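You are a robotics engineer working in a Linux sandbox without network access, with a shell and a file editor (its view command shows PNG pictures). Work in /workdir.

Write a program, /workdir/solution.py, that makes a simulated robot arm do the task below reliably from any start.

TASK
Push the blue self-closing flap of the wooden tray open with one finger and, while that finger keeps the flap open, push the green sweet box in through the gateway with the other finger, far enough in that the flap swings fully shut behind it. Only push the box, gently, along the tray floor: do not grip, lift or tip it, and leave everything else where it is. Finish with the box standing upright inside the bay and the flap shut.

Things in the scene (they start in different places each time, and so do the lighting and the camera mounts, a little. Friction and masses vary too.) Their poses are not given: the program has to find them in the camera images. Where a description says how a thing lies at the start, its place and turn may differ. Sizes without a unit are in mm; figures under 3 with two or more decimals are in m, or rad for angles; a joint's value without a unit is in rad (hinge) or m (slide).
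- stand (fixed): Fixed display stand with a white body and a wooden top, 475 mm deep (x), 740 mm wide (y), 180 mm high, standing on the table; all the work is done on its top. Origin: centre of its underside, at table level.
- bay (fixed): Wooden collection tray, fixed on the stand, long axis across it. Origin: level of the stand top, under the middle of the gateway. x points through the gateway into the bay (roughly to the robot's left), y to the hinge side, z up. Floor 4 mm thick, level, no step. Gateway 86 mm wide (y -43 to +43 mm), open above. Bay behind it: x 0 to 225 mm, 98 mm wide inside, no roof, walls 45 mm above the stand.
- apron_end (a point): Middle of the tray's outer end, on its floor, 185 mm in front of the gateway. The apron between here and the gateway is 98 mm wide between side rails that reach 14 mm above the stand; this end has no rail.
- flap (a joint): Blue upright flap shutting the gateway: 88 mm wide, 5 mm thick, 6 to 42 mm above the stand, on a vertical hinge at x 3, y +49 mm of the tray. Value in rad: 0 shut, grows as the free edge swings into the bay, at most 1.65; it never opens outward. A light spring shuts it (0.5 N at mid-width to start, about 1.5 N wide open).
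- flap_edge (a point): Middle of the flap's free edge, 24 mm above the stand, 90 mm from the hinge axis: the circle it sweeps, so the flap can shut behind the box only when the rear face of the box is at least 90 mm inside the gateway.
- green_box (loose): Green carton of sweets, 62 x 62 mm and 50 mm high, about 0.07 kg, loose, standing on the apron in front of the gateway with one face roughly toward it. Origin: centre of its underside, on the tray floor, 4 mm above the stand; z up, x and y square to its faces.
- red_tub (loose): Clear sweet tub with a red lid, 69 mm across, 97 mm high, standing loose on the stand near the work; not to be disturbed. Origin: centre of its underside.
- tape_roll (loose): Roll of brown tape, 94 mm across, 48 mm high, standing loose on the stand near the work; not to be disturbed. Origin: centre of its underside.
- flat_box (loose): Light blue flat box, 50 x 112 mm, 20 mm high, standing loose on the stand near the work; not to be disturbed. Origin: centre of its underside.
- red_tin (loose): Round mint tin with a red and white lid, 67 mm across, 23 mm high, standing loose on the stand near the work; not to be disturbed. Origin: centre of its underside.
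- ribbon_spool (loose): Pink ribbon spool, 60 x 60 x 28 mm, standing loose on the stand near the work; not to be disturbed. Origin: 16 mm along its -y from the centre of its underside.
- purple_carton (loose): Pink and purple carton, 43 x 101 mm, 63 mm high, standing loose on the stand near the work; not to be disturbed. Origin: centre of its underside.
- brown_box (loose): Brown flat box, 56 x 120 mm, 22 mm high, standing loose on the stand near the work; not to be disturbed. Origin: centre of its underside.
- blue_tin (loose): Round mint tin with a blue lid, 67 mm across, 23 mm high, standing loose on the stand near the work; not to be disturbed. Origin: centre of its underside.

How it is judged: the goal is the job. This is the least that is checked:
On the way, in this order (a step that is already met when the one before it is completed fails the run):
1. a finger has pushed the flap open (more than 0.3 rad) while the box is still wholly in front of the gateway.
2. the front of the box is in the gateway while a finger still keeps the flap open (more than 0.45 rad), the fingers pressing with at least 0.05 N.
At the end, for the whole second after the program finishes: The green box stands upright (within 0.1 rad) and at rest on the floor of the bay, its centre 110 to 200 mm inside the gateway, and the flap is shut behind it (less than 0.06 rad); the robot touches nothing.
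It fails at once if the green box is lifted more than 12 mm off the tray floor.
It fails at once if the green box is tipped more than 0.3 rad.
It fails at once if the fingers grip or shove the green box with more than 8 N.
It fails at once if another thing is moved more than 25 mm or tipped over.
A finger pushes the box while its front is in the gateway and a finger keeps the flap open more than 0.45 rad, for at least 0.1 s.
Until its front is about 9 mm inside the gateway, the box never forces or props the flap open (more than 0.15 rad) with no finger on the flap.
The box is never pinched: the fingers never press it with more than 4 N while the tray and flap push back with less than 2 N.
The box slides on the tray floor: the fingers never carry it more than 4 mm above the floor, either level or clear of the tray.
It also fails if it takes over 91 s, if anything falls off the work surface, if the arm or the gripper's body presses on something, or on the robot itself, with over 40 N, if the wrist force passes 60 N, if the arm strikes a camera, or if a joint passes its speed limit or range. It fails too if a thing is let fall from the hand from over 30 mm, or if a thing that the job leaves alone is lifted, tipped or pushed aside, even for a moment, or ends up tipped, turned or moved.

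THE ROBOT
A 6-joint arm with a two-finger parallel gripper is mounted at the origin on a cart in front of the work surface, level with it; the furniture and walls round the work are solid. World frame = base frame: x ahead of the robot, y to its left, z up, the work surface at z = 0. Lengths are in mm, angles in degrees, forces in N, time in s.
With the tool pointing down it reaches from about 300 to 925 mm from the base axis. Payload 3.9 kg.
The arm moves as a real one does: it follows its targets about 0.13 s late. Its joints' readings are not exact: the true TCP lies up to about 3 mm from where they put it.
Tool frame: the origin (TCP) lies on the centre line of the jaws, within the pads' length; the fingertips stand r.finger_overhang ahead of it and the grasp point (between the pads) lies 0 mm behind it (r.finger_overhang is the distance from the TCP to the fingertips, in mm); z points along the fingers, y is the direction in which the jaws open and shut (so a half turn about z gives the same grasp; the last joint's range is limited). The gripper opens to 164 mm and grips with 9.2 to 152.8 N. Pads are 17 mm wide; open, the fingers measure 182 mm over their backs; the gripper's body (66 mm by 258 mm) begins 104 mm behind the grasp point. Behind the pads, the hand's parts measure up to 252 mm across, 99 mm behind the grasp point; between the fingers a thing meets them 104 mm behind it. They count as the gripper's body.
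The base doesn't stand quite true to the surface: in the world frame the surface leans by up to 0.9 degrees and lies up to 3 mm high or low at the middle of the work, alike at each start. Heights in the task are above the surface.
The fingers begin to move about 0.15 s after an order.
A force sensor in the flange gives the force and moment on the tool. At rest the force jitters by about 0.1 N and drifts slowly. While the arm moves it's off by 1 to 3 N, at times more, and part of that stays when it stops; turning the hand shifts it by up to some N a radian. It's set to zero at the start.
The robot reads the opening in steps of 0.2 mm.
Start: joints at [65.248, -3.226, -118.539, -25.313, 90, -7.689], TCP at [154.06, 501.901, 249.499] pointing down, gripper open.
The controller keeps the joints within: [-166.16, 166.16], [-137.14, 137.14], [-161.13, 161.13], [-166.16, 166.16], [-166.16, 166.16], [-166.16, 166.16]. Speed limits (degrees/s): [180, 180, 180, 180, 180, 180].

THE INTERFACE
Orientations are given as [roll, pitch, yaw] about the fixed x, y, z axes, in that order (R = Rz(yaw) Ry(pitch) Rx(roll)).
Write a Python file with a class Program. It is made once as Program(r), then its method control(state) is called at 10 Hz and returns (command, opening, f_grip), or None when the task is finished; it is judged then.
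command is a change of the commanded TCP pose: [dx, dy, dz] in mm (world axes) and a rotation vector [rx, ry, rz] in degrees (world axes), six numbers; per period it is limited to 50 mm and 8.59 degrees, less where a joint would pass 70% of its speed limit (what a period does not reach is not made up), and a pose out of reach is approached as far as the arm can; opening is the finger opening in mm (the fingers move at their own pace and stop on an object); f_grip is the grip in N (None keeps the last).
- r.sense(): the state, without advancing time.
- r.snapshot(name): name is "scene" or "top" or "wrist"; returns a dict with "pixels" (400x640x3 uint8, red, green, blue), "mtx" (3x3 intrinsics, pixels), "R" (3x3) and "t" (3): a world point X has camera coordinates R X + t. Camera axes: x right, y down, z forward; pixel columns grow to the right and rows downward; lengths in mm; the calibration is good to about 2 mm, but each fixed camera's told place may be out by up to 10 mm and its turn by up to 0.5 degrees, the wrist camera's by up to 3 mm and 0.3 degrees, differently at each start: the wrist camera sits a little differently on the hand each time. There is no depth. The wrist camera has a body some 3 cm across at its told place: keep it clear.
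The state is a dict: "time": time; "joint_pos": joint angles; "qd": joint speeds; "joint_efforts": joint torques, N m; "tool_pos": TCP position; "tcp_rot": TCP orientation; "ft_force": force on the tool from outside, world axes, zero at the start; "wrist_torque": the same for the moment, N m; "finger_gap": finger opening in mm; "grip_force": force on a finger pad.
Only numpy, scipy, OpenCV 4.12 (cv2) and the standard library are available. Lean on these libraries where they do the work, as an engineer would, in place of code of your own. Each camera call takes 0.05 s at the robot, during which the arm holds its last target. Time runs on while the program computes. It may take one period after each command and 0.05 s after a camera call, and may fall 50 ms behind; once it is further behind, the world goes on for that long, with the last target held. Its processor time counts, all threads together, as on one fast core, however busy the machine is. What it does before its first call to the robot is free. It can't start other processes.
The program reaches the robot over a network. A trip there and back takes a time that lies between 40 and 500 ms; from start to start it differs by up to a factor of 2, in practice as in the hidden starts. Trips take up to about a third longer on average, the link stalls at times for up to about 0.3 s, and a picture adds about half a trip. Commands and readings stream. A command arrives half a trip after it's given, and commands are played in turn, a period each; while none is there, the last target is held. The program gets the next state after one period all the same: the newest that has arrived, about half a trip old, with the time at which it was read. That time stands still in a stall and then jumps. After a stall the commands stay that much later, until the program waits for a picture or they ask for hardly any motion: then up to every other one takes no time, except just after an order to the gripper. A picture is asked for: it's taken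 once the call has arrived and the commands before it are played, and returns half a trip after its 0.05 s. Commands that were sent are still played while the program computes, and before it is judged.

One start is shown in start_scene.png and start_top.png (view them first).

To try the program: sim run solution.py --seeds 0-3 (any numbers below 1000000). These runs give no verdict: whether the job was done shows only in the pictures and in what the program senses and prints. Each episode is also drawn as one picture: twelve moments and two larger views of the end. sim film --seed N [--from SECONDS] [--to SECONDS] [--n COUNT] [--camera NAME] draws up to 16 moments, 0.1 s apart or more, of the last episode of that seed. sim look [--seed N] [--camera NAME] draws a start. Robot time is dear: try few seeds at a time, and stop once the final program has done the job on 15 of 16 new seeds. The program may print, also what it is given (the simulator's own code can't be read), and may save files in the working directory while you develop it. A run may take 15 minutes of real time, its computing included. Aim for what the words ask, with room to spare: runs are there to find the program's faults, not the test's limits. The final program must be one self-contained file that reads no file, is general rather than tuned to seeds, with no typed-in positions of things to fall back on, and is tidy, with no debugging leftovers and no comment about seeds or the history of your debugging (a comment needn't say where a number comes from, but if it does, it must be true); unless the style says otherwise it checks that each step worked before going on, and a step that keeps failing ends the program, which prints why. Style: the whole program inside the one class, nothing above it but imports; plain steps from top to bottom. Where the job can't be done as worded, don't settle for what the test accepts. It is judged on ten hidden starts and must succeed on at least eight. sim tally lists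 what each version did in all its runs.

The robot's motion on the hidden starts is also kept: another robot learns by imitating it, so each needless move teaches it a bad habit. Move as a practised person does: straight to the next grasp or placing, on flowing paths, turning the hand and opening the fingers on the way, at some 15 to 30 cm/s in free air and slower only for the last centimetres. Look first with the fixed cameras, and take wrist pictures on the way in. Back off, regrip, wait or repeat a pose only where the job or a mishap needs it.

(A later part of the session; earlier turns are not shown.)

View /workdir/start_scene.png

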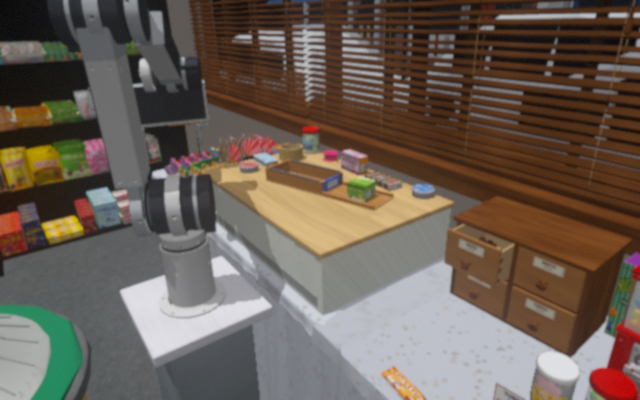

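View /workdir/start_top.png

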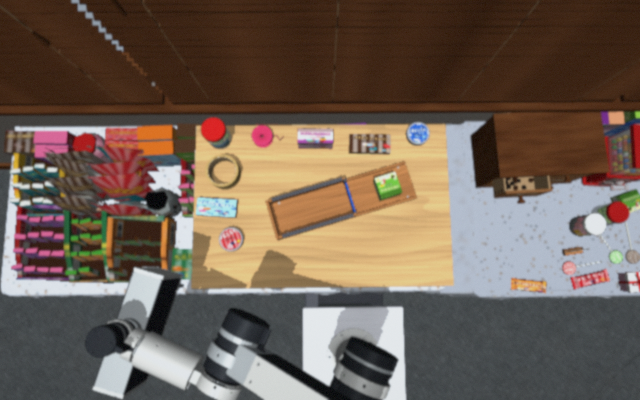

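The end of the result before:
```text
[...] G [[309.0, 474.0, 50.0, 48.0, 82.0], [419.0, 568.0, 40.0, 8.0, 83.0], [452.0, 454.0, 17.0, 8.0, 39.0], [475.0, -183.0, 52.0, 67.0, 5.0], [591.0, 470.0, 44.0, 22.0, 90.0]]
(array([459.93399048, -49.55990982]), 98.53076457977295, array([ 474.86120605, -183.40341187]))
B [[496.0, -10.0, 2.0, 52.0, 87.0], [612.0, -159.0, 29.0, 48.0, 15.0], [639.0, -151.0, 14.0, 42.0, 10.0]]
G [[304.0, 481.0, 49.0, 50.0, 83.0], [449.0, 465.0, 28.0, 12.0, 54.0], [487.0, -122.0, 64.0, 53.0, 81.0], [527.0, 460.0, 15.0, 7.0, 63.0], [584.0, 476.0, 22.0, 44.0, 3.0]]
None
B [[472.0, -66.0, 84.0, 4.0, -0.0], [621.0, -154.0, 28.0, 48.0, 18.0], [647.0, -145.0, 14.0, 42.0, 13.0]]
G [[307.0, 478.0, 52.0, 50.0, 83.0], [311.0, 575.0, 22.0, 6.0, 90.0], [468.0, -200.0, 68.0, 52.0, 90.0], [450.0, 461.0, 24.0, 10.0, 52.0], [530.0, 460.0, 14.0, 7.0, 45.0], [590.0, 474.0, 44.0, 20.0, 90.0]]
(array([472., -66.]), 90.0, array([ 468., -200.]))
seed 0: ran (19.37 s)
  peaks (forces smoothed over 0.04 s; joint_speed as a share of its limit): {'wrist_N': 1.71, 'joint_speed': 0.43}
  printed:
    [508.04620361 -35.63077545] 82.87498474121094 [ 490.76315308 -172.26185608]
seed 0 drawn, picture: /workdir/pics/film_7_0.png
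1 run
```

```bash
cd /workdir; python3 - <<'E'
import pickle,glob,numpy as np,cv2
top,pics,log=pickle.load(open(sorted(glob.glob('data/w_*'))[-1],'rb'))
ims=[p[0]['pixels'] for p in pics]; ims.append(top['pixels'])
cv2.imwrite('pics/o.png',cv2.resize(np.vstack([np.hstack(ims[i:i+2]) for i in (0,2,4,6)])[...,::-1],None,fx=1.3,fy=1.3))
np.set_printoptions(precision=2,suppress=True)
for l in log: print('%.2f'%l['time'],l['tool_pos'],l['tcp_rot'],'%.1f'%l['finger_gap'],l['ft_force'],np.array(l.get('cmd',0)))
E
```

View /workdir/pics/o.png

View /workdir/pics/film_7_0.png

```text
0.00 [153.91 501.54 249.06] [-179.99    0.06   72.94] 164.1 [0. 0. 0.] [156.49 500.68 252.96  72.51 164.  ]
0.47 [153.89 501.53 249.04] [-179.99    0.06   72.94] 164.1 [ 0.04 -0.23 -0.3 ] [163.28 498.42 263.27  71.38 164.  ]
0.56 [153.88 501.55 249.09] [-179.99    0.06   72.94] 164.1 [-0.33 -0.16  0.1 ] [172.89 495.21 277.83  69.78 164.  ]
0.68 [153.89 501.54 249.06] [-179.99    0.06   72.94] 164.1 [0.01 0.03 0.17] [183.91 491.54 294.53  67.94 164.  ]
0.78 [154.08 501.25 249.48] [-179.99    0.08   72.91] 164.1 [-0.96  0.15 -0.88] [194.92 487.87 311.22  66.1  164.  ]
0.85 [155.61 500.54 251.78] [-179.98    0.12   72.63] 164.1 [-0.83 -0.06 -1.6 ] [204.53 484.67 325.79  64.5  164.  ]
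0.95 [161.05 499.06 260.08] [-179.98    0.09   71.73] 164.1 [-1.22 -0.32 -1.69] [211.33 482.4  336.09  63.37 164.  ]
1.05 [169.52 496.59 272.9 ] [-179.99    0.06   70.35] 164.1 [-0.52  0.2  -1.3 ] [213.91 481.54 340.    62.94 164.  ]
1.17 [181.6  492.84 291.15] [-180.      0.02   68.36] 164.1 [ 0.28  0.19 -0.98] [215.24 478.81 340.28  62.61 130.  ]
1.27 [192.36 489.38 307.48] [180.    -0.    66.58] 164.1 [ 0.56  0.17 -0.19] [219.1  470.9  341.09  61.67 130.  ]
1.38 [201.79 486.39 322.09] [180.    -0.07  65.02] 164.1 [ 1.06  0.4  -0.35] [225.26 458.27 342.38  60.16 130.  ]
1.48 [208.09 483.99 331.5 ] [180.    -0.02  63.95] 164.1 [ 1.25 -0.36  0.27] [233.5  441.37 344.12  58.13 130.  ]
1.55 [211.47 482.91 336.7 ] [180.    -0.04  63.39] 164.1 [1.43 0.1  0.53] [243.6  420.65 346.24  55.65 130.  ]
1.65 [214.06 480.86 339.68] [180.    -0.02  62.9 ] 164.1 [1.5  1.43 0.03] [255.35 396.56 348.71  52.77 130.  ]
1.77 [217.78 475.21 341.9 ] [179.99  -0.09  62.1 ] 152.6 [ 0.73  1.91 -0.56] [268.52 369.54 351.48  49.54 130.  ]
1.84 [221.28 467.95 342.57] [180.    -0.06  61.24] 141.7 [ 0.48  1.14 -0.43] [282.9  340.05 354.5   46.01 130.  ]
1.95 [228.47 453.01 343.84] [-180.     -0.03   59.47] 131.5 [ 1.93  1.3  -0.72] [298.27 308.54 357.73  42.24 130.  ]
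2.04 [236.52 436.71 345.52] [180.    -0.03  57.52] 130.2 [ 1.87  0.84 -0.61] [314.4  275.45 361.12  38.28 130.  ]
2.15 [248.01 413.57 347.99] [180.    -0.03  54.74] 130.0 [ 1.08  1.08 -0.63] [331.09 241.24 364.63  34.18 130.  ]
2.27 [262.43 384.4  351.08] [180.    -0.04  51.18] 130.0 [1.76 0.33 0.43] [348.1  206.35 368.2   30.01 130.  ]
2.37 [276.21 356.44 353.95] [180.    -0.05  47.83] 130.0 [ 1.95 -0.38 -0.81] [365.22 171.24 371.8   25.81 130.  ]
2.48 [292.39 323.59 357.34] [180.    -0.05  43.9 ] 130.0 [ 2.61 -0.74 -0.62] [382.23 136.36 375.37  21.63 130.  ]
2.57 [306.85 294.18 360.38] [180.    -0.06  40.37] 130.0 [ 3.78 -1.6   0.28] [398.91 102.15 378.88  17.54 130.  ]
2.67 [323.21 260.77 363.78] [179.99  -0.07  36.37] 130.0 [ 3.97 -1.59 -0.48] [415.04  69.06 382.27  13.58 130.  ]
2.77 [341.14 223.48 366.97] [180.    -0.02  31.9 ] 130.0 [ 5.01 -1.99 -1.54] [430.41  37.54 385.5    9.81 130.  ]
2.87 [356.27 191.49 369.44] [-179.99    0.07   28.07] 130.0 [ 4.84 -3.86 -0.09] [444.79   8.06 388.52   6.28 130.  ]
2.98 [374.55 153.84 373.67] [-180.      0.01   23.54] 130.0 [ 5.44 -3.81 -0.02] [457.96 -18.96 391.29   3.05 130.  ]
3.07 [389.8  122.39 377.17] [180.    -0.02  19.76] 130.0 [ 5.49 -3.94  0.17] [469.71 -43.06 393.76   0.16 130.  ]
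3.15 [403.39  94.36 380.11] [180.    -0.02  16.39] 130.0 [ 6.42 -4.5  -0.72] [479.82 -63.78 395.88  -2.32 130.  ]
3.27 [421.18  56.61 383.65] [-179.98    0.07   11.86] 130.0 [ 6.36 -5.69  0.46] [488.06 -80.68 397.62  -4.34 130.  ]
3.38 [437.09  23.64 387.1 ] [-179.98    0.07    7.92] 130.0 [ 6.01 -6.63 -0.44] [494.22 -93.3  398.91  -5.85 130.  ]
3.47 [449.57  -2.22 389.72] [-179.98    0.08    4.83] 130.0 [ 6.15 -6.45 -0.2 ] [ 498.07 -101.21  399.72   -6.8   130.  ]
3.58 [462.91 -29.96 392.62] [-179.98    0.08    1.58] 130.0 [ 6.82 -7.54 -0.44] [ 499.4  -103.95  400.     -7.13  130.  ]
3.67 [472.81 -50.59 394.68] [-179.98    0.08   -0.88] 130.0 [ 6.41 -7.76 -0.21] [ 499.4  -103.95  400.     -7.13  130.  ]
3.76 [481.22 -68.15 396.41] [-179.98    0.09   -2.97] 130.0 [ 7.28 -8.46  0.51] [ 499.4  -103.95  400.     -7.13  130.  ]
3.85 [488.36 -82.46 397.99] [-179.98    0.07   -4.67] 130.0 [ 7.1  -8.84  0.32] [ 499.4  -103.95  400.     -7.13  130.  ]
3.97 [494.95 -95.27 399.44] [-179.99    0.04   -6.17] 130.0 [ 6.9  -8.96 -0.5 ] [ 499.4  -103.95  400.     -7.13  130.  ]
4.08 [ 498.04 -101.24  400.03] [-179.99    0.03   -6.86] 130.0 [ 6.91 -8.6   0.07] [ 499.4  -103.95  400.     -7.13  130.  ]
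4.17 [ 499.05 -102.93  400.27] [-179.99    0.02   -7.06] 130.0 [ 6.57 -7.89 -0.15] [ 499.4  -103.95  398.04   -7.13  130.  ]
4.81 [ 499.55 -103.56  400.47] [-180.     -0.     -7.13] 130.0 [ 6.33 -7.94 -0.43] [ 499.4  -103.95  392.72   -7.13  130.  ]
4.92 [ 499.56 -103.56  400.46] [-180.     -0.     -7.12] 130.0 [ 6.67 -7.54 -0.28] [ 499.4  -103.95  384.88   -7.13  130.  ]
5.01 [ 499.55 -103.59  400.44] [-180.      0.     -7.13] 130.0 [ 6.49 -7.83 -0.5 ] [ 499.4  -103.95  375.36   -7.13  130.  ]
5.12 [ 499.7  -103.65  400.52] [179.99  -0.02  -7.13] 130.0 [ 6.02 -7.8  -0.65] [ 499.4  -103.95  365.     -7.13  130.  ]
5.22 [ 500.25 -103.83  399.8 ] [179.97  -0.14  -7.13] 130.0 [ 6.63 -8.43  1.39] [ 499.4  -103.95  354.64   -7.13  130.  ]
5.31 [ 500.06 -103.79  395.49] [179.98  -0.1   -7.13] 130.0 [ 7.09 -8.3  -0.09] [ 499.4  -103.95  345.12   -7.13  130.  ]
5.42 [ 499.87 -103.72  387.7 ] [179.98  -0.06  -7.13] 130.0 [ 6.26 -8.01  0.11] [ 499.4  -103.95  337.28   -7.13  130.  ]
5.47 [ 499.8  -103.68  382.58] [179.99  -0.04  -7.13] 130.0 [ 6.5  -8.08  0.23] [ 499.4  -103.95  331.96   -7.13  130.  ]
5.62 [ 499.7  -103.65  369.24] [180.    -0.01  -7.13] 130.0 [ 6.09 -7.87  0.7 ] [ 499.4  -103.95  330.     -7.13  130.  ]
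5.71 [ 499.64 -103.62  359.84] [-180.      0.     -7.13] 130.0 [ 7.23 -8.76  0.45] [ 499.4  -103.95  330.     -7.13  130.  ]
5.81 [ 499.59 -103.61  350.03] [-180.      0.02   -7.13] 130.0 [ 6.75 -7.55 -0.26] [ 499.4  -103.95  330.     -7.13  130.  ]
5.92 [ 499.53 -103.58  340.92] [-179.99    0.03   -7.13] 130.0 [ 7.   -8.7  -0.13] [ 499.4  -103.95  330.     -7.13  130.  ]
6.00 [ 499.51 -103.56  335.67] [-179.99    0.02   -7.13] 130.0 [ 7.26 -7.54 -0.29] [ 499.4  -103.95  330.     -7.13  130.  ]
6.12 [ 499.49 -103.55  331.63] [-179.99    0.02   -7.13] 130.0 [ 6.5  -7.78 -0.79] [ 499.4  -103.95  330.     -7.13  130.  ]
6.19 [ 499.55 -103.58  330.87] [180.     0.    -7.12] 130.0 [ 6.69 -8.13 -0.44] [ 499.4  -103.95  328.46   -7.13  130.  ]
6.83 [ 499.57 -103.56  330.46] [-180.     -0.     -7.12] 130.0 [ 6.33 -7.75  0.21] [ 499.4  -103.95  324.28   -7.13  130.  ]
6.91 [ 499.56 -103.61  330.44] [180.    -0.    -7.13] 130.0 [ 6.53 -7.81 -0.08] [ 499.4  -103.95  318.12   -7.13  130.  ]
7.03 [ 499.56 -103.62  330.45] [180.    -0.    -7.13] 130.0 [ 6.87 -7.88 -0.1 ] [ 499.4  -103.95  310.64   -7.13  130.  ]
7.12 [ 499.56 -103.6   330.28] [180.    -0.    -7.13] 130.0 [ 6.73 -7.85  0.43] [ 499.4  -103.95  302.5    -7.13  130.  ]
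7.22 [ 499.62 -103.64  328.84] [179.99  -0.02  -7.13] 130.0 [ 6.8  -7.83  0.67] [ 499.4  -103.95  294.36   -7.13  130.  ]
7.33 [ 499.59 -103.6   325.36] [180.    -0.01  -7.13] 130.0 [ 6.93 -8.21  0.64] [ 499.4  -103.95  286.88   -7.13  130.  ]
7.41 [ 499.62 -103.61  321.02] [180.    -0.01  -7.13] 130.0 [ 6.38 -8.06  0.76] [ 499.4  -103.95  280.72   -7.13  130.  ]
7.53 [ 499.59 -103.59  312.98] [-180.      0.     -7.13] 130.0 [ 6.95 -7.77  0.46] [ 499.4  -103.95  276.54   -7.13  130.  ]
7.63 [ 499.55 -103.59  304.76] [-180.      0.01   -7.13] 130.0 [ 6.42 -7.92  0.15] [ 499.4  -103.95  275.     -7.13  130.  ]
7.70 [ 499.56 -103.59  299.63] [-180.      0.01   -7.13] 130.0 [ 6.61 -7.89 -0.08] [ 499.4  -103.95  275.     -7.13  130.  ]
7.83 [ 499.55 -103.59  290.19] [-180.      0.01   -7.13] 130.0 [ 6.55 -8.03 -0.19] [ 499.4  -103.95  275.     -7.13  130.  ]
7.93 [ 499.48 -103.57  283.14] [-179.99    0.03   -7.13] 130.0 [ 6.86 -7.5  -0.34] [ 499.4  -103.95  275.     -7.13  130.  ]
8.01 [ 499.5  -103.56  279.51] [-179.99    0.02   -7.13] 130.0 [ 6.39 -8.21 -0.19] [ 499.4  -103.95  275.     -7.13  130.  ]
8.10 [ 499.49 -103.56  276.81] [-180.      0.02   -7.13] 130.0 [ 7.03 -7.48  0.05] [ 499.4  -103.95  275.     -7.13  130.  ]
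8.21 [ 499.54 -103.58  275.7 ] [-180.      0.01   -7.13] 130.0 [ 6.52 -7.99  0.47] [ 499.4  -103.95  275.     -7.13   40.  ]
9.35 [ 499.55 -103.58  275.43] [-180.     -0.     -7.13] 130.0 [ 6.64 -8.3   0.39] [ 499.4  -103.95  275.     -7.13   40.  ]
9.45 [ 499.56 -103.59  275.44] [180.     0.    -7.13] 130.0 [ 6.52 -8.17  0.33] [ 499.4  -103.95  275.     -7.13   40.  ]
9.55 [ 499.58 -103.58  275.46] [180.    -0.    -7.12] 130.0 [ 6.47 -8.14  0.59] [ 499.4  -103.95  275.     -7.13   40.  ]
9.65 [ 499.55 -103.59  275.42] [180.     0.    -7.13] 130.0 [ 6.37 -8.43  0.65] [ 499.4  -103.95  275.     -7.13   40.  ]
9.76 [ 499.57 -103.58  275.44] [180.     0.    -7.13] 126.7 [ 6.39 -8.4   0.56] [ 499.4  -103.95  275.     -7.13   40.  ]
9.86 [ 499.54 -103.58  275.44] [-180.      0.     -7.13] 113.9 [ 6.12 -8.22  0.33] [ 499.4  -103.95  275.     -7.13   40.  ]
9.96 [ 499.54 -103.58  275.41] [180.     0.    -7.13] 99.2 [ 6.64 -8.37  0.6 ] [ 499.4  -103.95  275.     -7.13   40.  ]
10.03 [ 499.54 -103.59  275.47] [-180.     -0.     -7.13] 88.1 [ 6.58 -8.23  0.36] [ 499.4  -103.95  275.     -7.13   40.  ]
10.16 [ 499.57 -103.59  275.47] [180.    -0.    -7.13] 69.4 [ 6.57 -8.16  0.59] [ 499.4  -103.95  275.     -7.13   40.  ]
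10.24 [ 499.56 -103.57  275.44] [-180.      0.     -7.12] 57.1 [ 6.63 -8.38  0.72] [ 499.4  -103.95  275.     -7.13   40.  ]
10.36 [ 499.54 -103.56  275.38] [-180.      0.01   -7.12] 42.5 [ 6.55 -8.4   0.56] [ 499.4  -103.95  275.     -7.13   40.  ]
10.45 [ 499.57 -103.58  275.47] [180.    -0.    -7.13] 40.4 [ 6.45 -8.18  0.39] [ 499.4  -103.95  275.     -7.13   40.  ]
10.55 [ 499.55 -103.56  275.43] [180.     0.    -7.13] 40.1 [ 6.63 -8.07  0.46] [ 499.4  -103.95  275.     -7.13   40.  ]
10.64 [ 499.56 -103.6   275.47] [180.    -0.    -7.13] 39.9 [ 6.26 -8.37  0.36] [ 499.4  -103.95  275.     -7.13   40.  ]
10.75 [ 499.56 -103.6   275.47] [180.    -0.    -7.13] 39.9 [ 6.17 -8.05  0.44] [ 499.4  -103.95  275.     -7.13   40.  ]
10.86 [ 499.57 -103.57  275.46] [-180.     -0.     -7.13] 39.9 [ 6.61 -8.25  0.61] [ 499.4  -103.95  275.     -7.13   40.  ]
11.47 [ 499.57 -103.6   275.44] [-180.      0.     -7.13] 39.9 [ 6.52 -8.24  0.32] [ 499.4  -103.95  275.     -7.13   44.  ]
11.58 [ 499.58 -103.58  275.47] [-180.     -0.     -7.13] 39.9 [ 6.54 -8.37  0.4 ] [ 499.4  -103.95  275.     -7.13   48.  ]
11.69 [ 499.58 -103.6   275.5 ] [180.    -0.01  -7.13] 39.9 [ 6.22 -8.16  0.6 ] [ 499.4  -103.95  275.     -7.13   52.  ]
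11.79 [ 499.55 -103.62  275.45] [180.    -0.    -7.13] 39.9 [ 6.76 -8.18 -0.04] [ 499.4  -103.95  275.     -7.13   56.  ]
11.89 [ 499.55 -103.59  275.44] [-180.      0.     -7.13] 39.9 [ 6.92 -8.41  0.32] [ 499.4  -103.95  275.     -7.13   60.  ]
11.99 [ 499.56 -103.57  275.46] [-180.     -0.     -7.13] 42.3 [ 6.62 -8.09  0.64] [ 499.4  -103.95  275.     -7.13   64.  ]
12.06 [ 499.54 -103.59  275.42] [180.     0.    -7.13] 44.1 [ 6.74 -8.13  0.52] [ 499.4  -103.95  275.     -7.13   68.  ]
12.18 [ 499.57 -103.6   275.47] [180.    -0.    -7.13] 49.3 [ 6.47 -8.1   0.49] [ 499.4  -103.95  275.     -7.13   72.  ]
12.28 [ 499.58 -103.61  275.48] [180.    -0.01  -7.13] 53.2 [ 6.58 -8.35  0.38] [ 499.4  -103.95  275.     -7.13   76.  ]
12.38 [ 499.56 -103.6   275.46] [180.    -0.    -7.13] 57.3 [ 6.51 -7.9   0.51] [ 499.4  -103.95  275.     -7.13   80.  ]
12.49 [ 499.53 -103.62  275.44] [-180.      0.     -7.13] 61.6 [ 6.56 -8.12  0.76] [ 499.4  -103.95  275.     -7.13   84.  ]
12.57 [ 499.58 -103.6   275.49] [180.    -0.01  -7.13] 64.7 [ 6.54 -8.26  0.7 ] [ 499.4  -103.95  275.     -7.13   88.  ]
12.69 [ 499.57 -103.59  275.46] [-180.     -0.     -7.13] 69.7 [ 6.47 -8.22  0.43] [ 499.4  -103.95  275.     -7.13   92.  ]
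12.79 [ 499.56 -103.6   275.48] [180.    -0.    -7.13] 73.6 [ 6.66 -8.01  0.46] [ 499.4  -103.95  275.     -7.13   96.  ]
12.88 [ 499.56 -103.59  275.45] [180.     0.    -7.12] 76.6 [ 6.43 -7.96  0.51] [ 499.4  -103.95  275.     -7.13  100.  ]
12.97 [ 499.58 -103.62  275.47] [180.    -0.    -7.13] 80.1 [ 6.48 -8.39  0.6 ] [ 499.4  -103.95  275.     -7.13   98.  ]
13.08 [ 499.57 -103.61  275.45] [180.    -0.    -7.13] 84.6 [ 6.54 -8.17  0.59] [ 499.4  -103.95  275.     -7.13   96.  ]
13.18 [ 499.54 -103.58  275.44] [180.     0.    -7.13] 88.8 [ 6.54 -8.08  0.37] [ 499.4  -103.95  275.     -7.13   94.  ]
13.25 [ 499.56 -103.62  275.46] [180.    -0.    -7.13] 91.1 [ 6.53 -8.24  0.64] [ 499.4  -103.95  275.     -7.13   92.  ]
13.38 [ 499.56 -103.58  275.46] [-180.     -0.     -7.13] 96.6 [ 6.66 -8.12  0.28] [ 499.4  -103.95  275.     -7.13   90.  ]
13.47 [ 499.55 -103.58  275.43] [-180.      0.     -7.13] 99.0 [ 6.42 -8.4   0.37] [ 499.4  -103.95  275.     -7.13   88.  ]
13.57 [ 499.58 -103.58  275.47] [-180.     -0.     -7.13] 97.7 [ 6.63 -8.4   0.28] [ 499.4  -103.95  275.     -7.13   86.  ]
13.69 [ 499.56 -103.61  275.45] [180.     0.    -7.13] 95.3 [ 6.73 -7.96  0.75] [ 499.4  -103.95  275.     -7.13   84.  ]
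13.79 [ 499.56 -103.59  275.42] [180.     0.    -7.13] 93.3 [ 6.31 -8.22  0.33] [ 499.4  -103.95  275.     -7.13   82.  ]
13.88 [ 499.55 -103.59  275.44] [-180.     -0.     -7.13] 91.4 [ 6.7  -8.25  0.17] [ 499.4  -103.95  275.     -7.13   80.  ]
13.97 [ 499.57 -103.58  275.46] [180.    -0.    -7.13] 89.6 [ 6.27 -8.23  0.65] [ 499.4  -103.95  275.     -7.13   78.  ]
14.07 [ 499.58 -103.59  275.46] [-180.     -0.     -7.12] 88.1 [ 6.46 -8.19  0.43] [ 499.4  -103.95  275.     -7.13   76.  ]
14.18 [ 499.58 -103.6   275.48] [180.    -0.01  -7.13] 85.7 [ 6.41 -8.06  0.41] [ 499.4  -103.95  275.     -7.13   74.  ]
14.28 [ 499.56 -103.61  275.45] [-180.     -0.     -7.13] 83.5 [ 6.32 -8.13  0.43] [ 499.4  -103.95  275.     -7.13   72.  ]
14.39 [ 499.57 -103.63  275.44] [180.    -0.    -7.13] 81.2 [ 6.41 -8.08  0.39] [ 499.4  -103.95  275.     -7.13   70.  ]
14.47 [ 499.57 -103.58  275.45] [180.    -0.    -7.12] 80.1 [ 6.52 -8.33  0.53] [ 499.4  -103.95  275.     -7.13   68.  ]
14.58 [ 499.57 -103.58  275.46] [-180.     -0.     -7.13] 77.5 [ 6.61 -7.94  0.25] [ 499.4  -103.95  275.     -7.13   66.  ]
14.68 [ 499.56 -103.6   275.43] [-180.     -0.     -7.13] 75.5 [ 6.35 -8.07  0.38] [ 499.4  -103.95  275.     -7.13   64.  ]
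14.78 [ 499.57 -103.58  275.41] [-180.      0.     -7.13] 73.3 [ 6.36 -8.18  0.49] [ 499.4  -103.95  275.     -7.13   62.  ]
14.88 [ 499.55 -103.62  275.44] [180.     0.    -7.13] 71.8 [ 6.5  -8.18  0.5 ] [ 499.51 -103.08  275.     -5.98   60.  ]
14.99 [ 499.56 -103.59  275.43] [180.     0.    -7.13] 69.2 [ 6.85 -8.14  0.51] [ 499.82 -100.63  275.     -2.75   60.  ]
15.09 [ 499.56 -103.6   275.47] [180.    -0.    -7.13] 67.3 [ 6.38 -8.17  0.6 ] [500.3  -96.84 275.     2.23  60.  ]
15.19 [ 499.57 -103.57  275.47] [180.    -0.    -7.13] 65.3 [ 6.55 -7.95  0.42] [500.92 -91.96 275.     8.66  60.  ]
15.29 [ 499.54 -103.59  275.4 ] [180.     0.01  -7.1 ] 63.1 [ 6.41 -7.9   0.41] [501.65 -86.23 275.    16.21  60.  ]
15.38 [ 499.58 -103.44  275.44] [180.    -0.    -6.34] 61.4 [ 6.07 -9.02  0.19] [502.45 -79.9  275.    24.55  60.  ]
15.47 [ 499.73 -102.    275.23] [-180.      0.02   -4.23] 60.1 [ 6.22 -8.43  0.05] [503.29 -73.2  275.    33.38  60.  ]
15.58 [500.19 -98.72 274.96] [-179.99    0.05    0.14] 60.1 [ 6.78 -8.1  -0.08] [504.16 -66.38 275.    42.37  60.  ]
15.68 [500.75 -94.42 274.73] [-179.97    0.07    5.81] 60.1 [ 7.2  -6.71 -0.21] [505.   -59.68 275.    51.19  60.  ]
15.78 [501.47 -89.2  274.73] [-179.96    0.06   12.73] 60.1 [ 6.59 -5.5  -0.31] [505.81 -53.34 275.    59.54  60.  ]
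15.87 [502.15 -84.23 274.74] [-179.96    0.05   19.24] 60.1 [ 6.17 -4.12 -0.48] [506.53 -47.61 275.    67.09  60.  ]
15.99 [503.21 -76.19 274.8 ] [-179.96    0.04   29.67] 60.1 [ 4.25 -3.75  0.33] [507.15 -42.74 275.    73.51  60.  ]
16.08 [504.   -70.04 274.78] [-179.96    0.03   37.5 ] 60.1 [ 4.93 -2.78 -0.33] [507.63 -38.95 275.    78.5   60.  ]
16.19 [504.93 -62.79 274.79] [-179.95    0.03   46.77] 60.1 [ 3.98 -1.91 -0.44] [507.94 -36.5  275.    81.73  60.  ]
16.29 [505.66 -56.47 274.77] [-179.95    0.02   54.93] 60.1 [ 2.45 -1.75 -0.23] [508.05 -35.63 275.    82.87  60.  ]
16.39 [506.27 -50.74 274.78] [-179.95    0.02   62.42] 60.1 [ 0.66 -1.34  0.02] [508.05 -35.63 275.    82.87  60.  ]
16.48 [506.7  -46.37 274.78] [-179.95    0.01   68.15] 60.1 [ 0.69  0.36 -0.24] [508.05 -35.63 275.    82.87  60.  ]
16.59 [507.12 -41.27 274.75] [-179.94    0.     74.78] 59.9 [-0.95 -0.02 -0.47] [508.05 -35.63 275.    82.87  60.  ]
16.69 [507.39 -38.22 274.76] [-179.94    0.     78.73] 59.9 [-1.81  0.65 -0.25] [508.05 -35.63 275.    82.87  60.  ]
16.79 [507.49 -36.58 274.69] [-179.93   -0.01   80.82] 59.9 [-1.28 -0.19 -0.87] [508.05 -35.63 275.    82.87  60.  ]
16.89 [507.53 -35.83 274.59] [-179.92   -0.01   81.65] 59.9 [-0.86 -0.46  0.01] 0
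```

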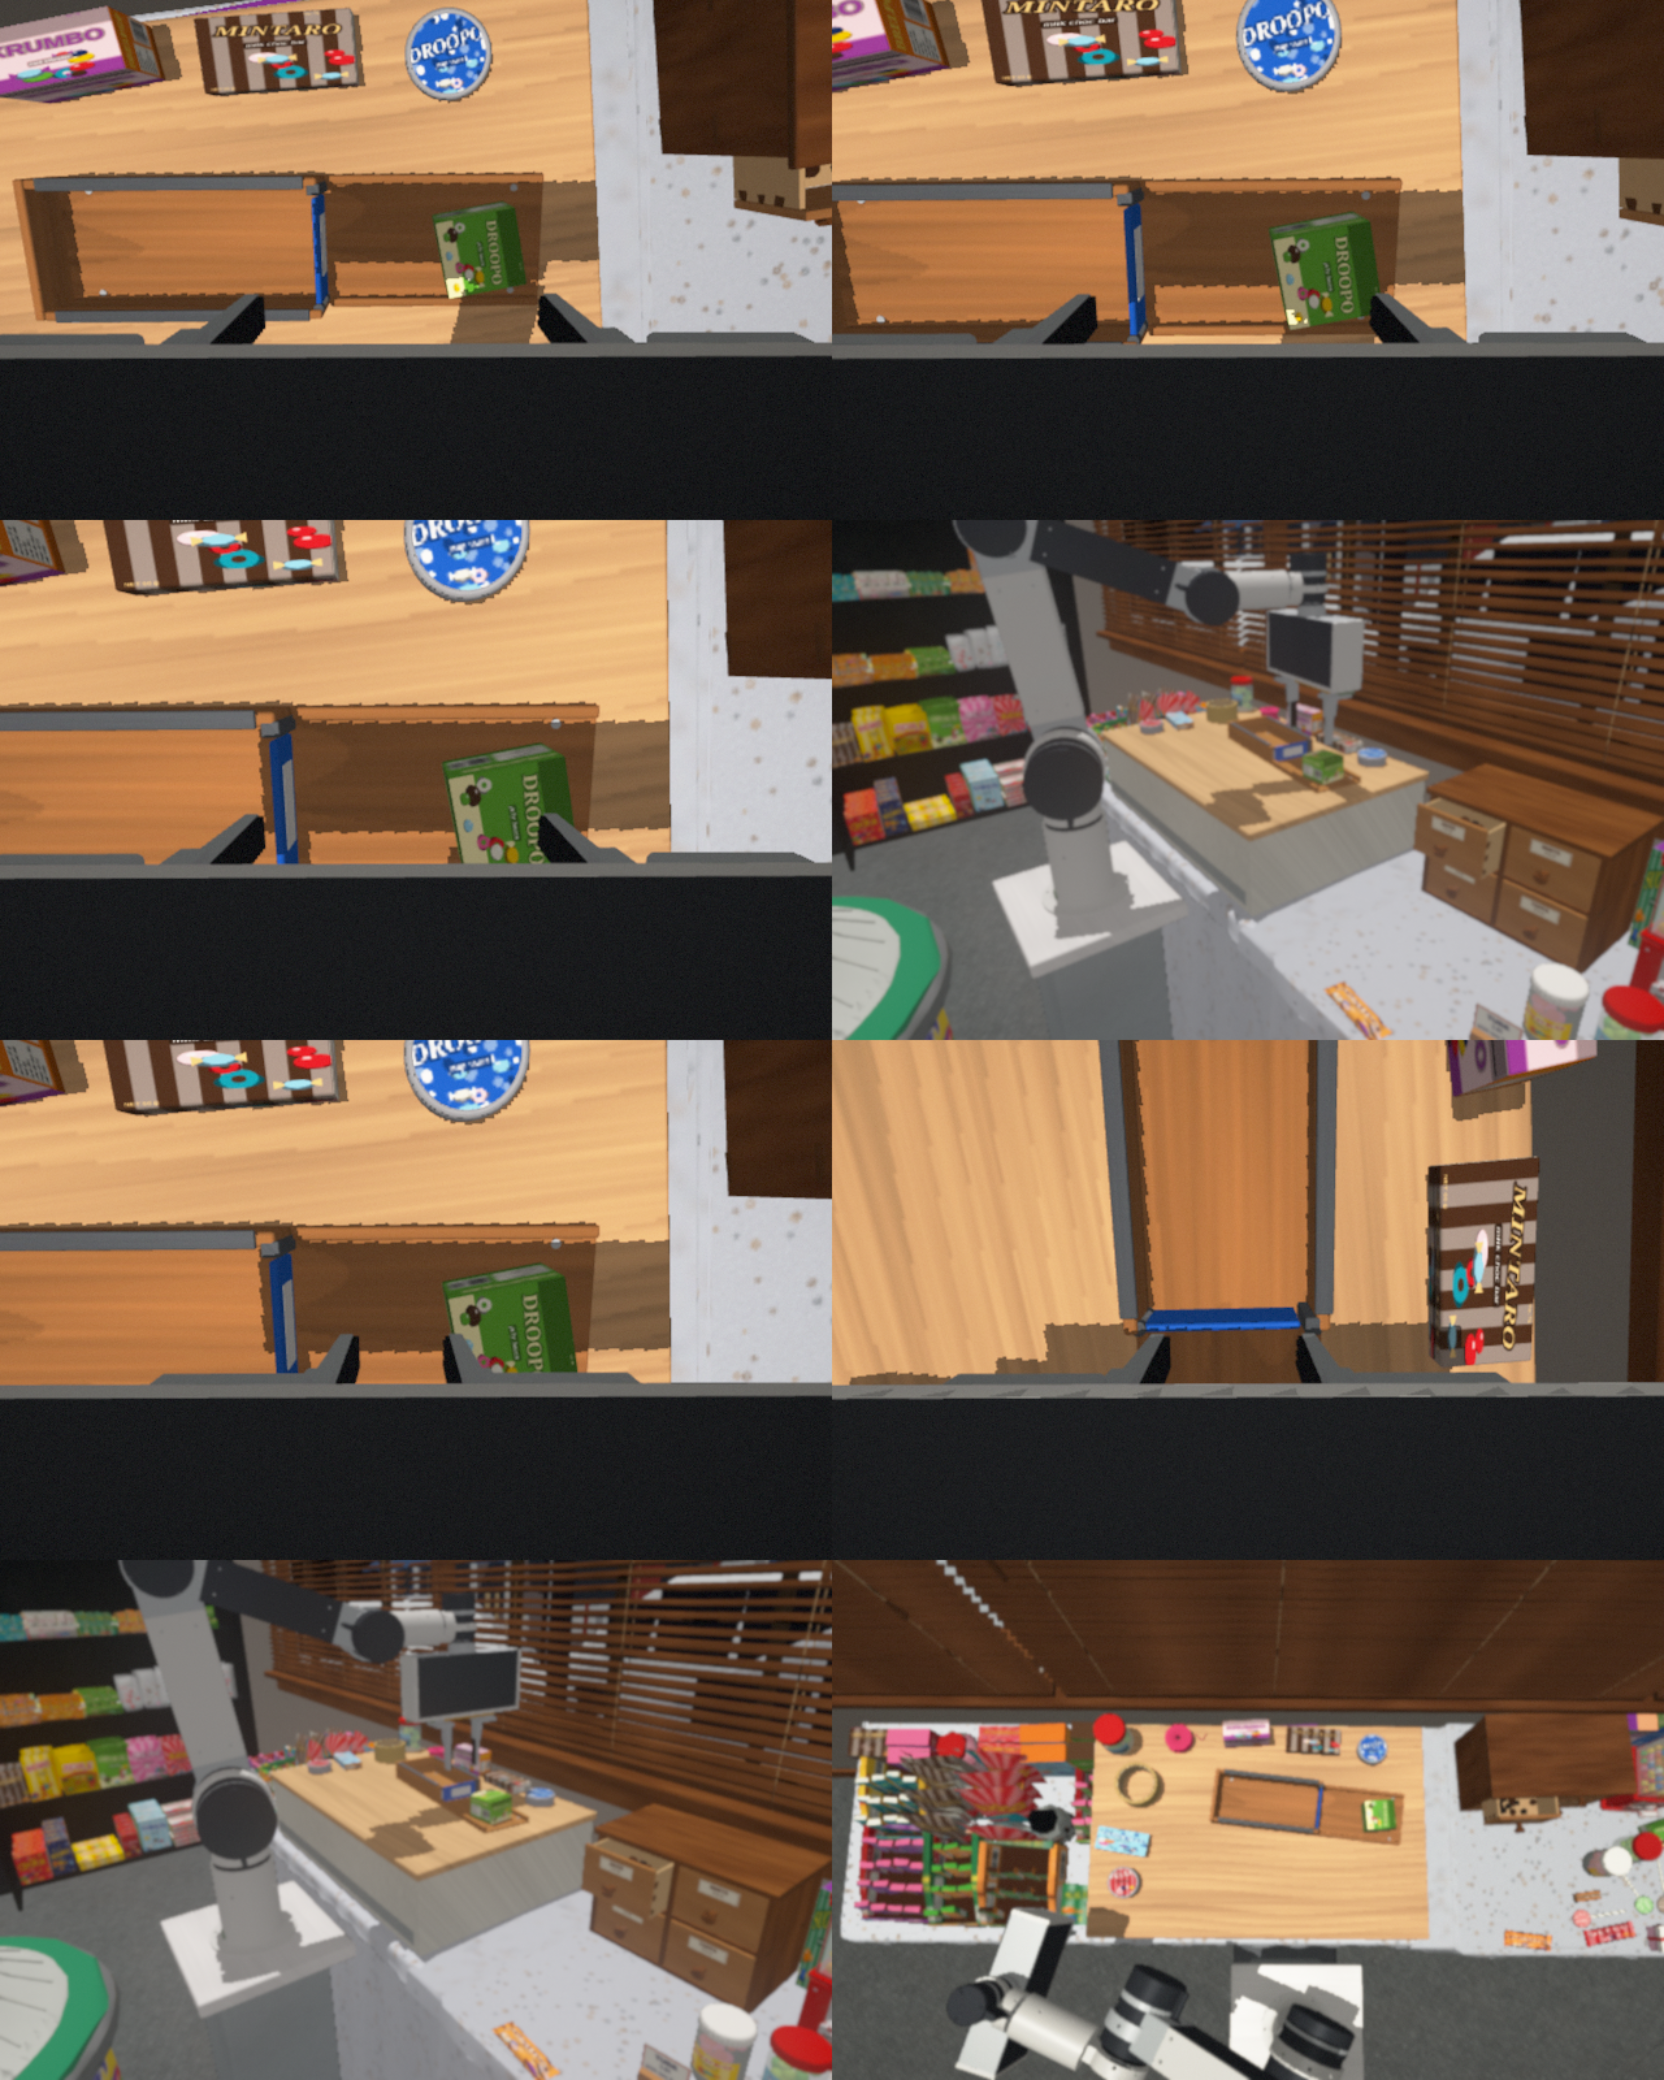

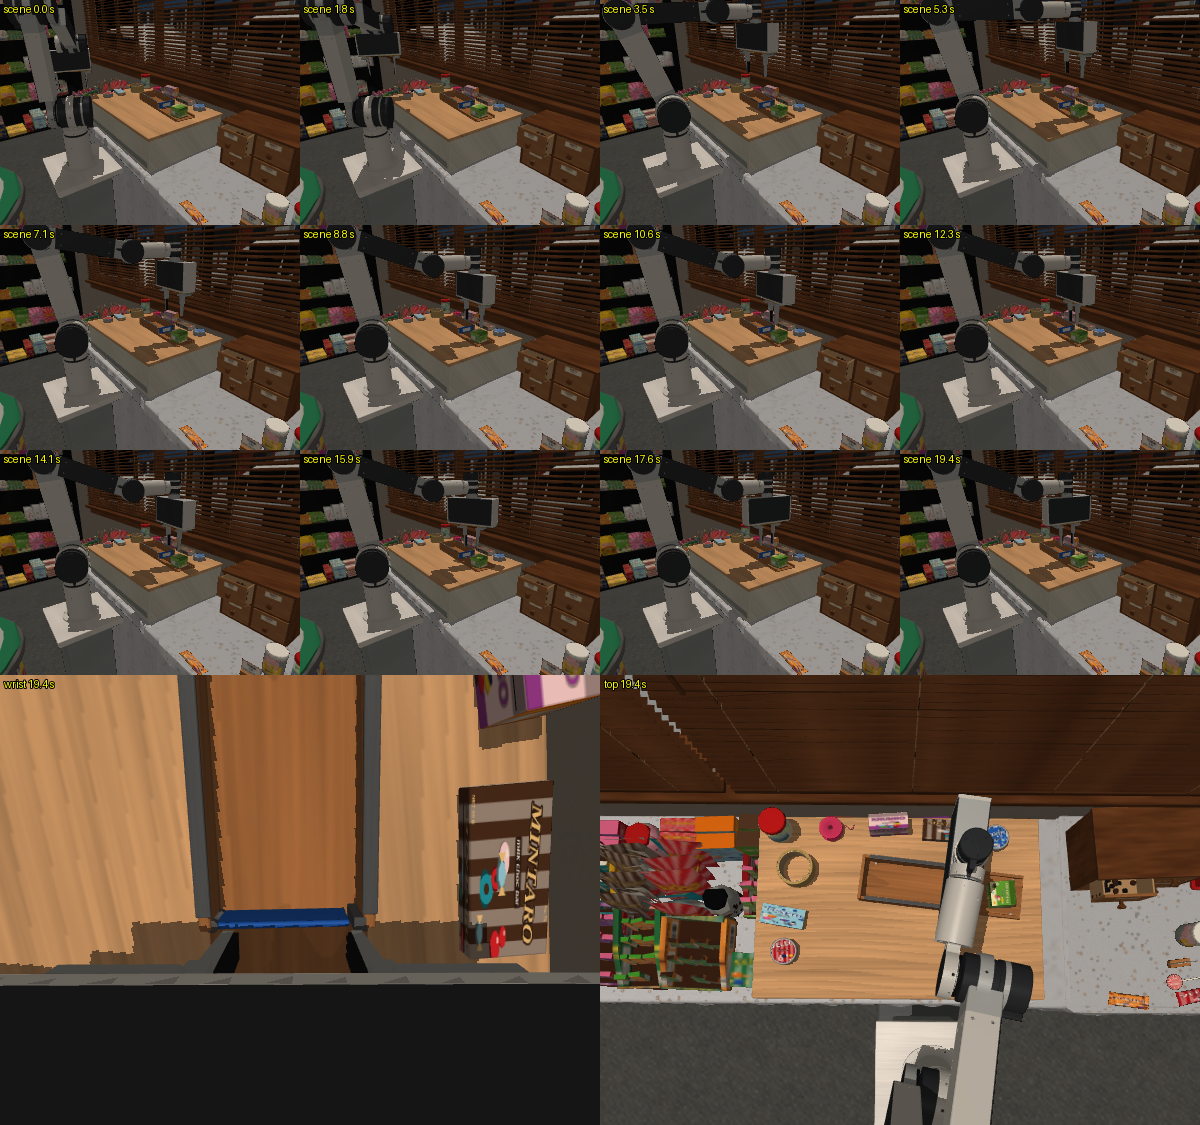

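```bash
cd /workdir; python3 - <<'E'
import pickle,glob,numpy as np,cv2
top,pics,log=pickle.load(open(sorted(glob.glob('data/w_*'))[-1],'rb'))
def z(i,x0,y0,w,h,s): return cv2.resize((255*(pics[i][0]['pixels'][y0:y0+h,x0:x0+w]/255)**.7).astype('u1'),None,fx=s,fy=s,interpolation=cv2.INTER_CUBIC)
a=z(0,100,120,400,160,4); b=z(5,120,170,400,110,4); c=np.hstack([z(3,320,90,100,100,8),z(6,290,90,100,100,8)])
cv2.imwrite('pics/o.png',np.vstack([a,b,c])[...,::-1])
from scipy.spatial.transform import Rotation as Ro
np.set_printoptions(precision=3,suppress=True)
for c,s in pics:
    R=Ro.from_euler('xyz',s['tcp_rot'],degrees=True).as_matrix()
    print(R.T@(-c['R'].T@c['t']-s['tool_pos']),(c['R']@R).ravel())
E
```

View /workdir/pics/o.png

```text
[  76.184    4.472 -223.132] [-0.002  1.     0.    -0.977 -0.002 -0.213 -0.213 -0.     0.977]
[  76.235    4.552 -223.152] [-0.002  1.     0.    -0.977 -0.002 -0.213 -0.213 -0.001  0.977]
[  76.222    4.539 -223.127] [-0.002  1.     0.    -0.977 -0.002 -0.213 -0.213 -0.001  0.977]
[-629.204  987.126 -381.847] [ 0.888  0.458  0.035 -0.2    0.316  0.927  0.414 -0.831  0.372]
[  76.216    4.553 -223.093] [-0.002  1.     0.    -0.977 -0.002 -0.213 -0.213 -0.001  0.977]
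[  76.177    4.556 -222.95 ] [-0.002  1.     0.    -0.977 -0.002 -0.213 -0.213 -0.001  0.977]
[-1068.461  -606.59   -382.29 ] [-0.439  0.898  0.034 -0.32  -0.192  0.928  0.839  0.397  0.372]
```

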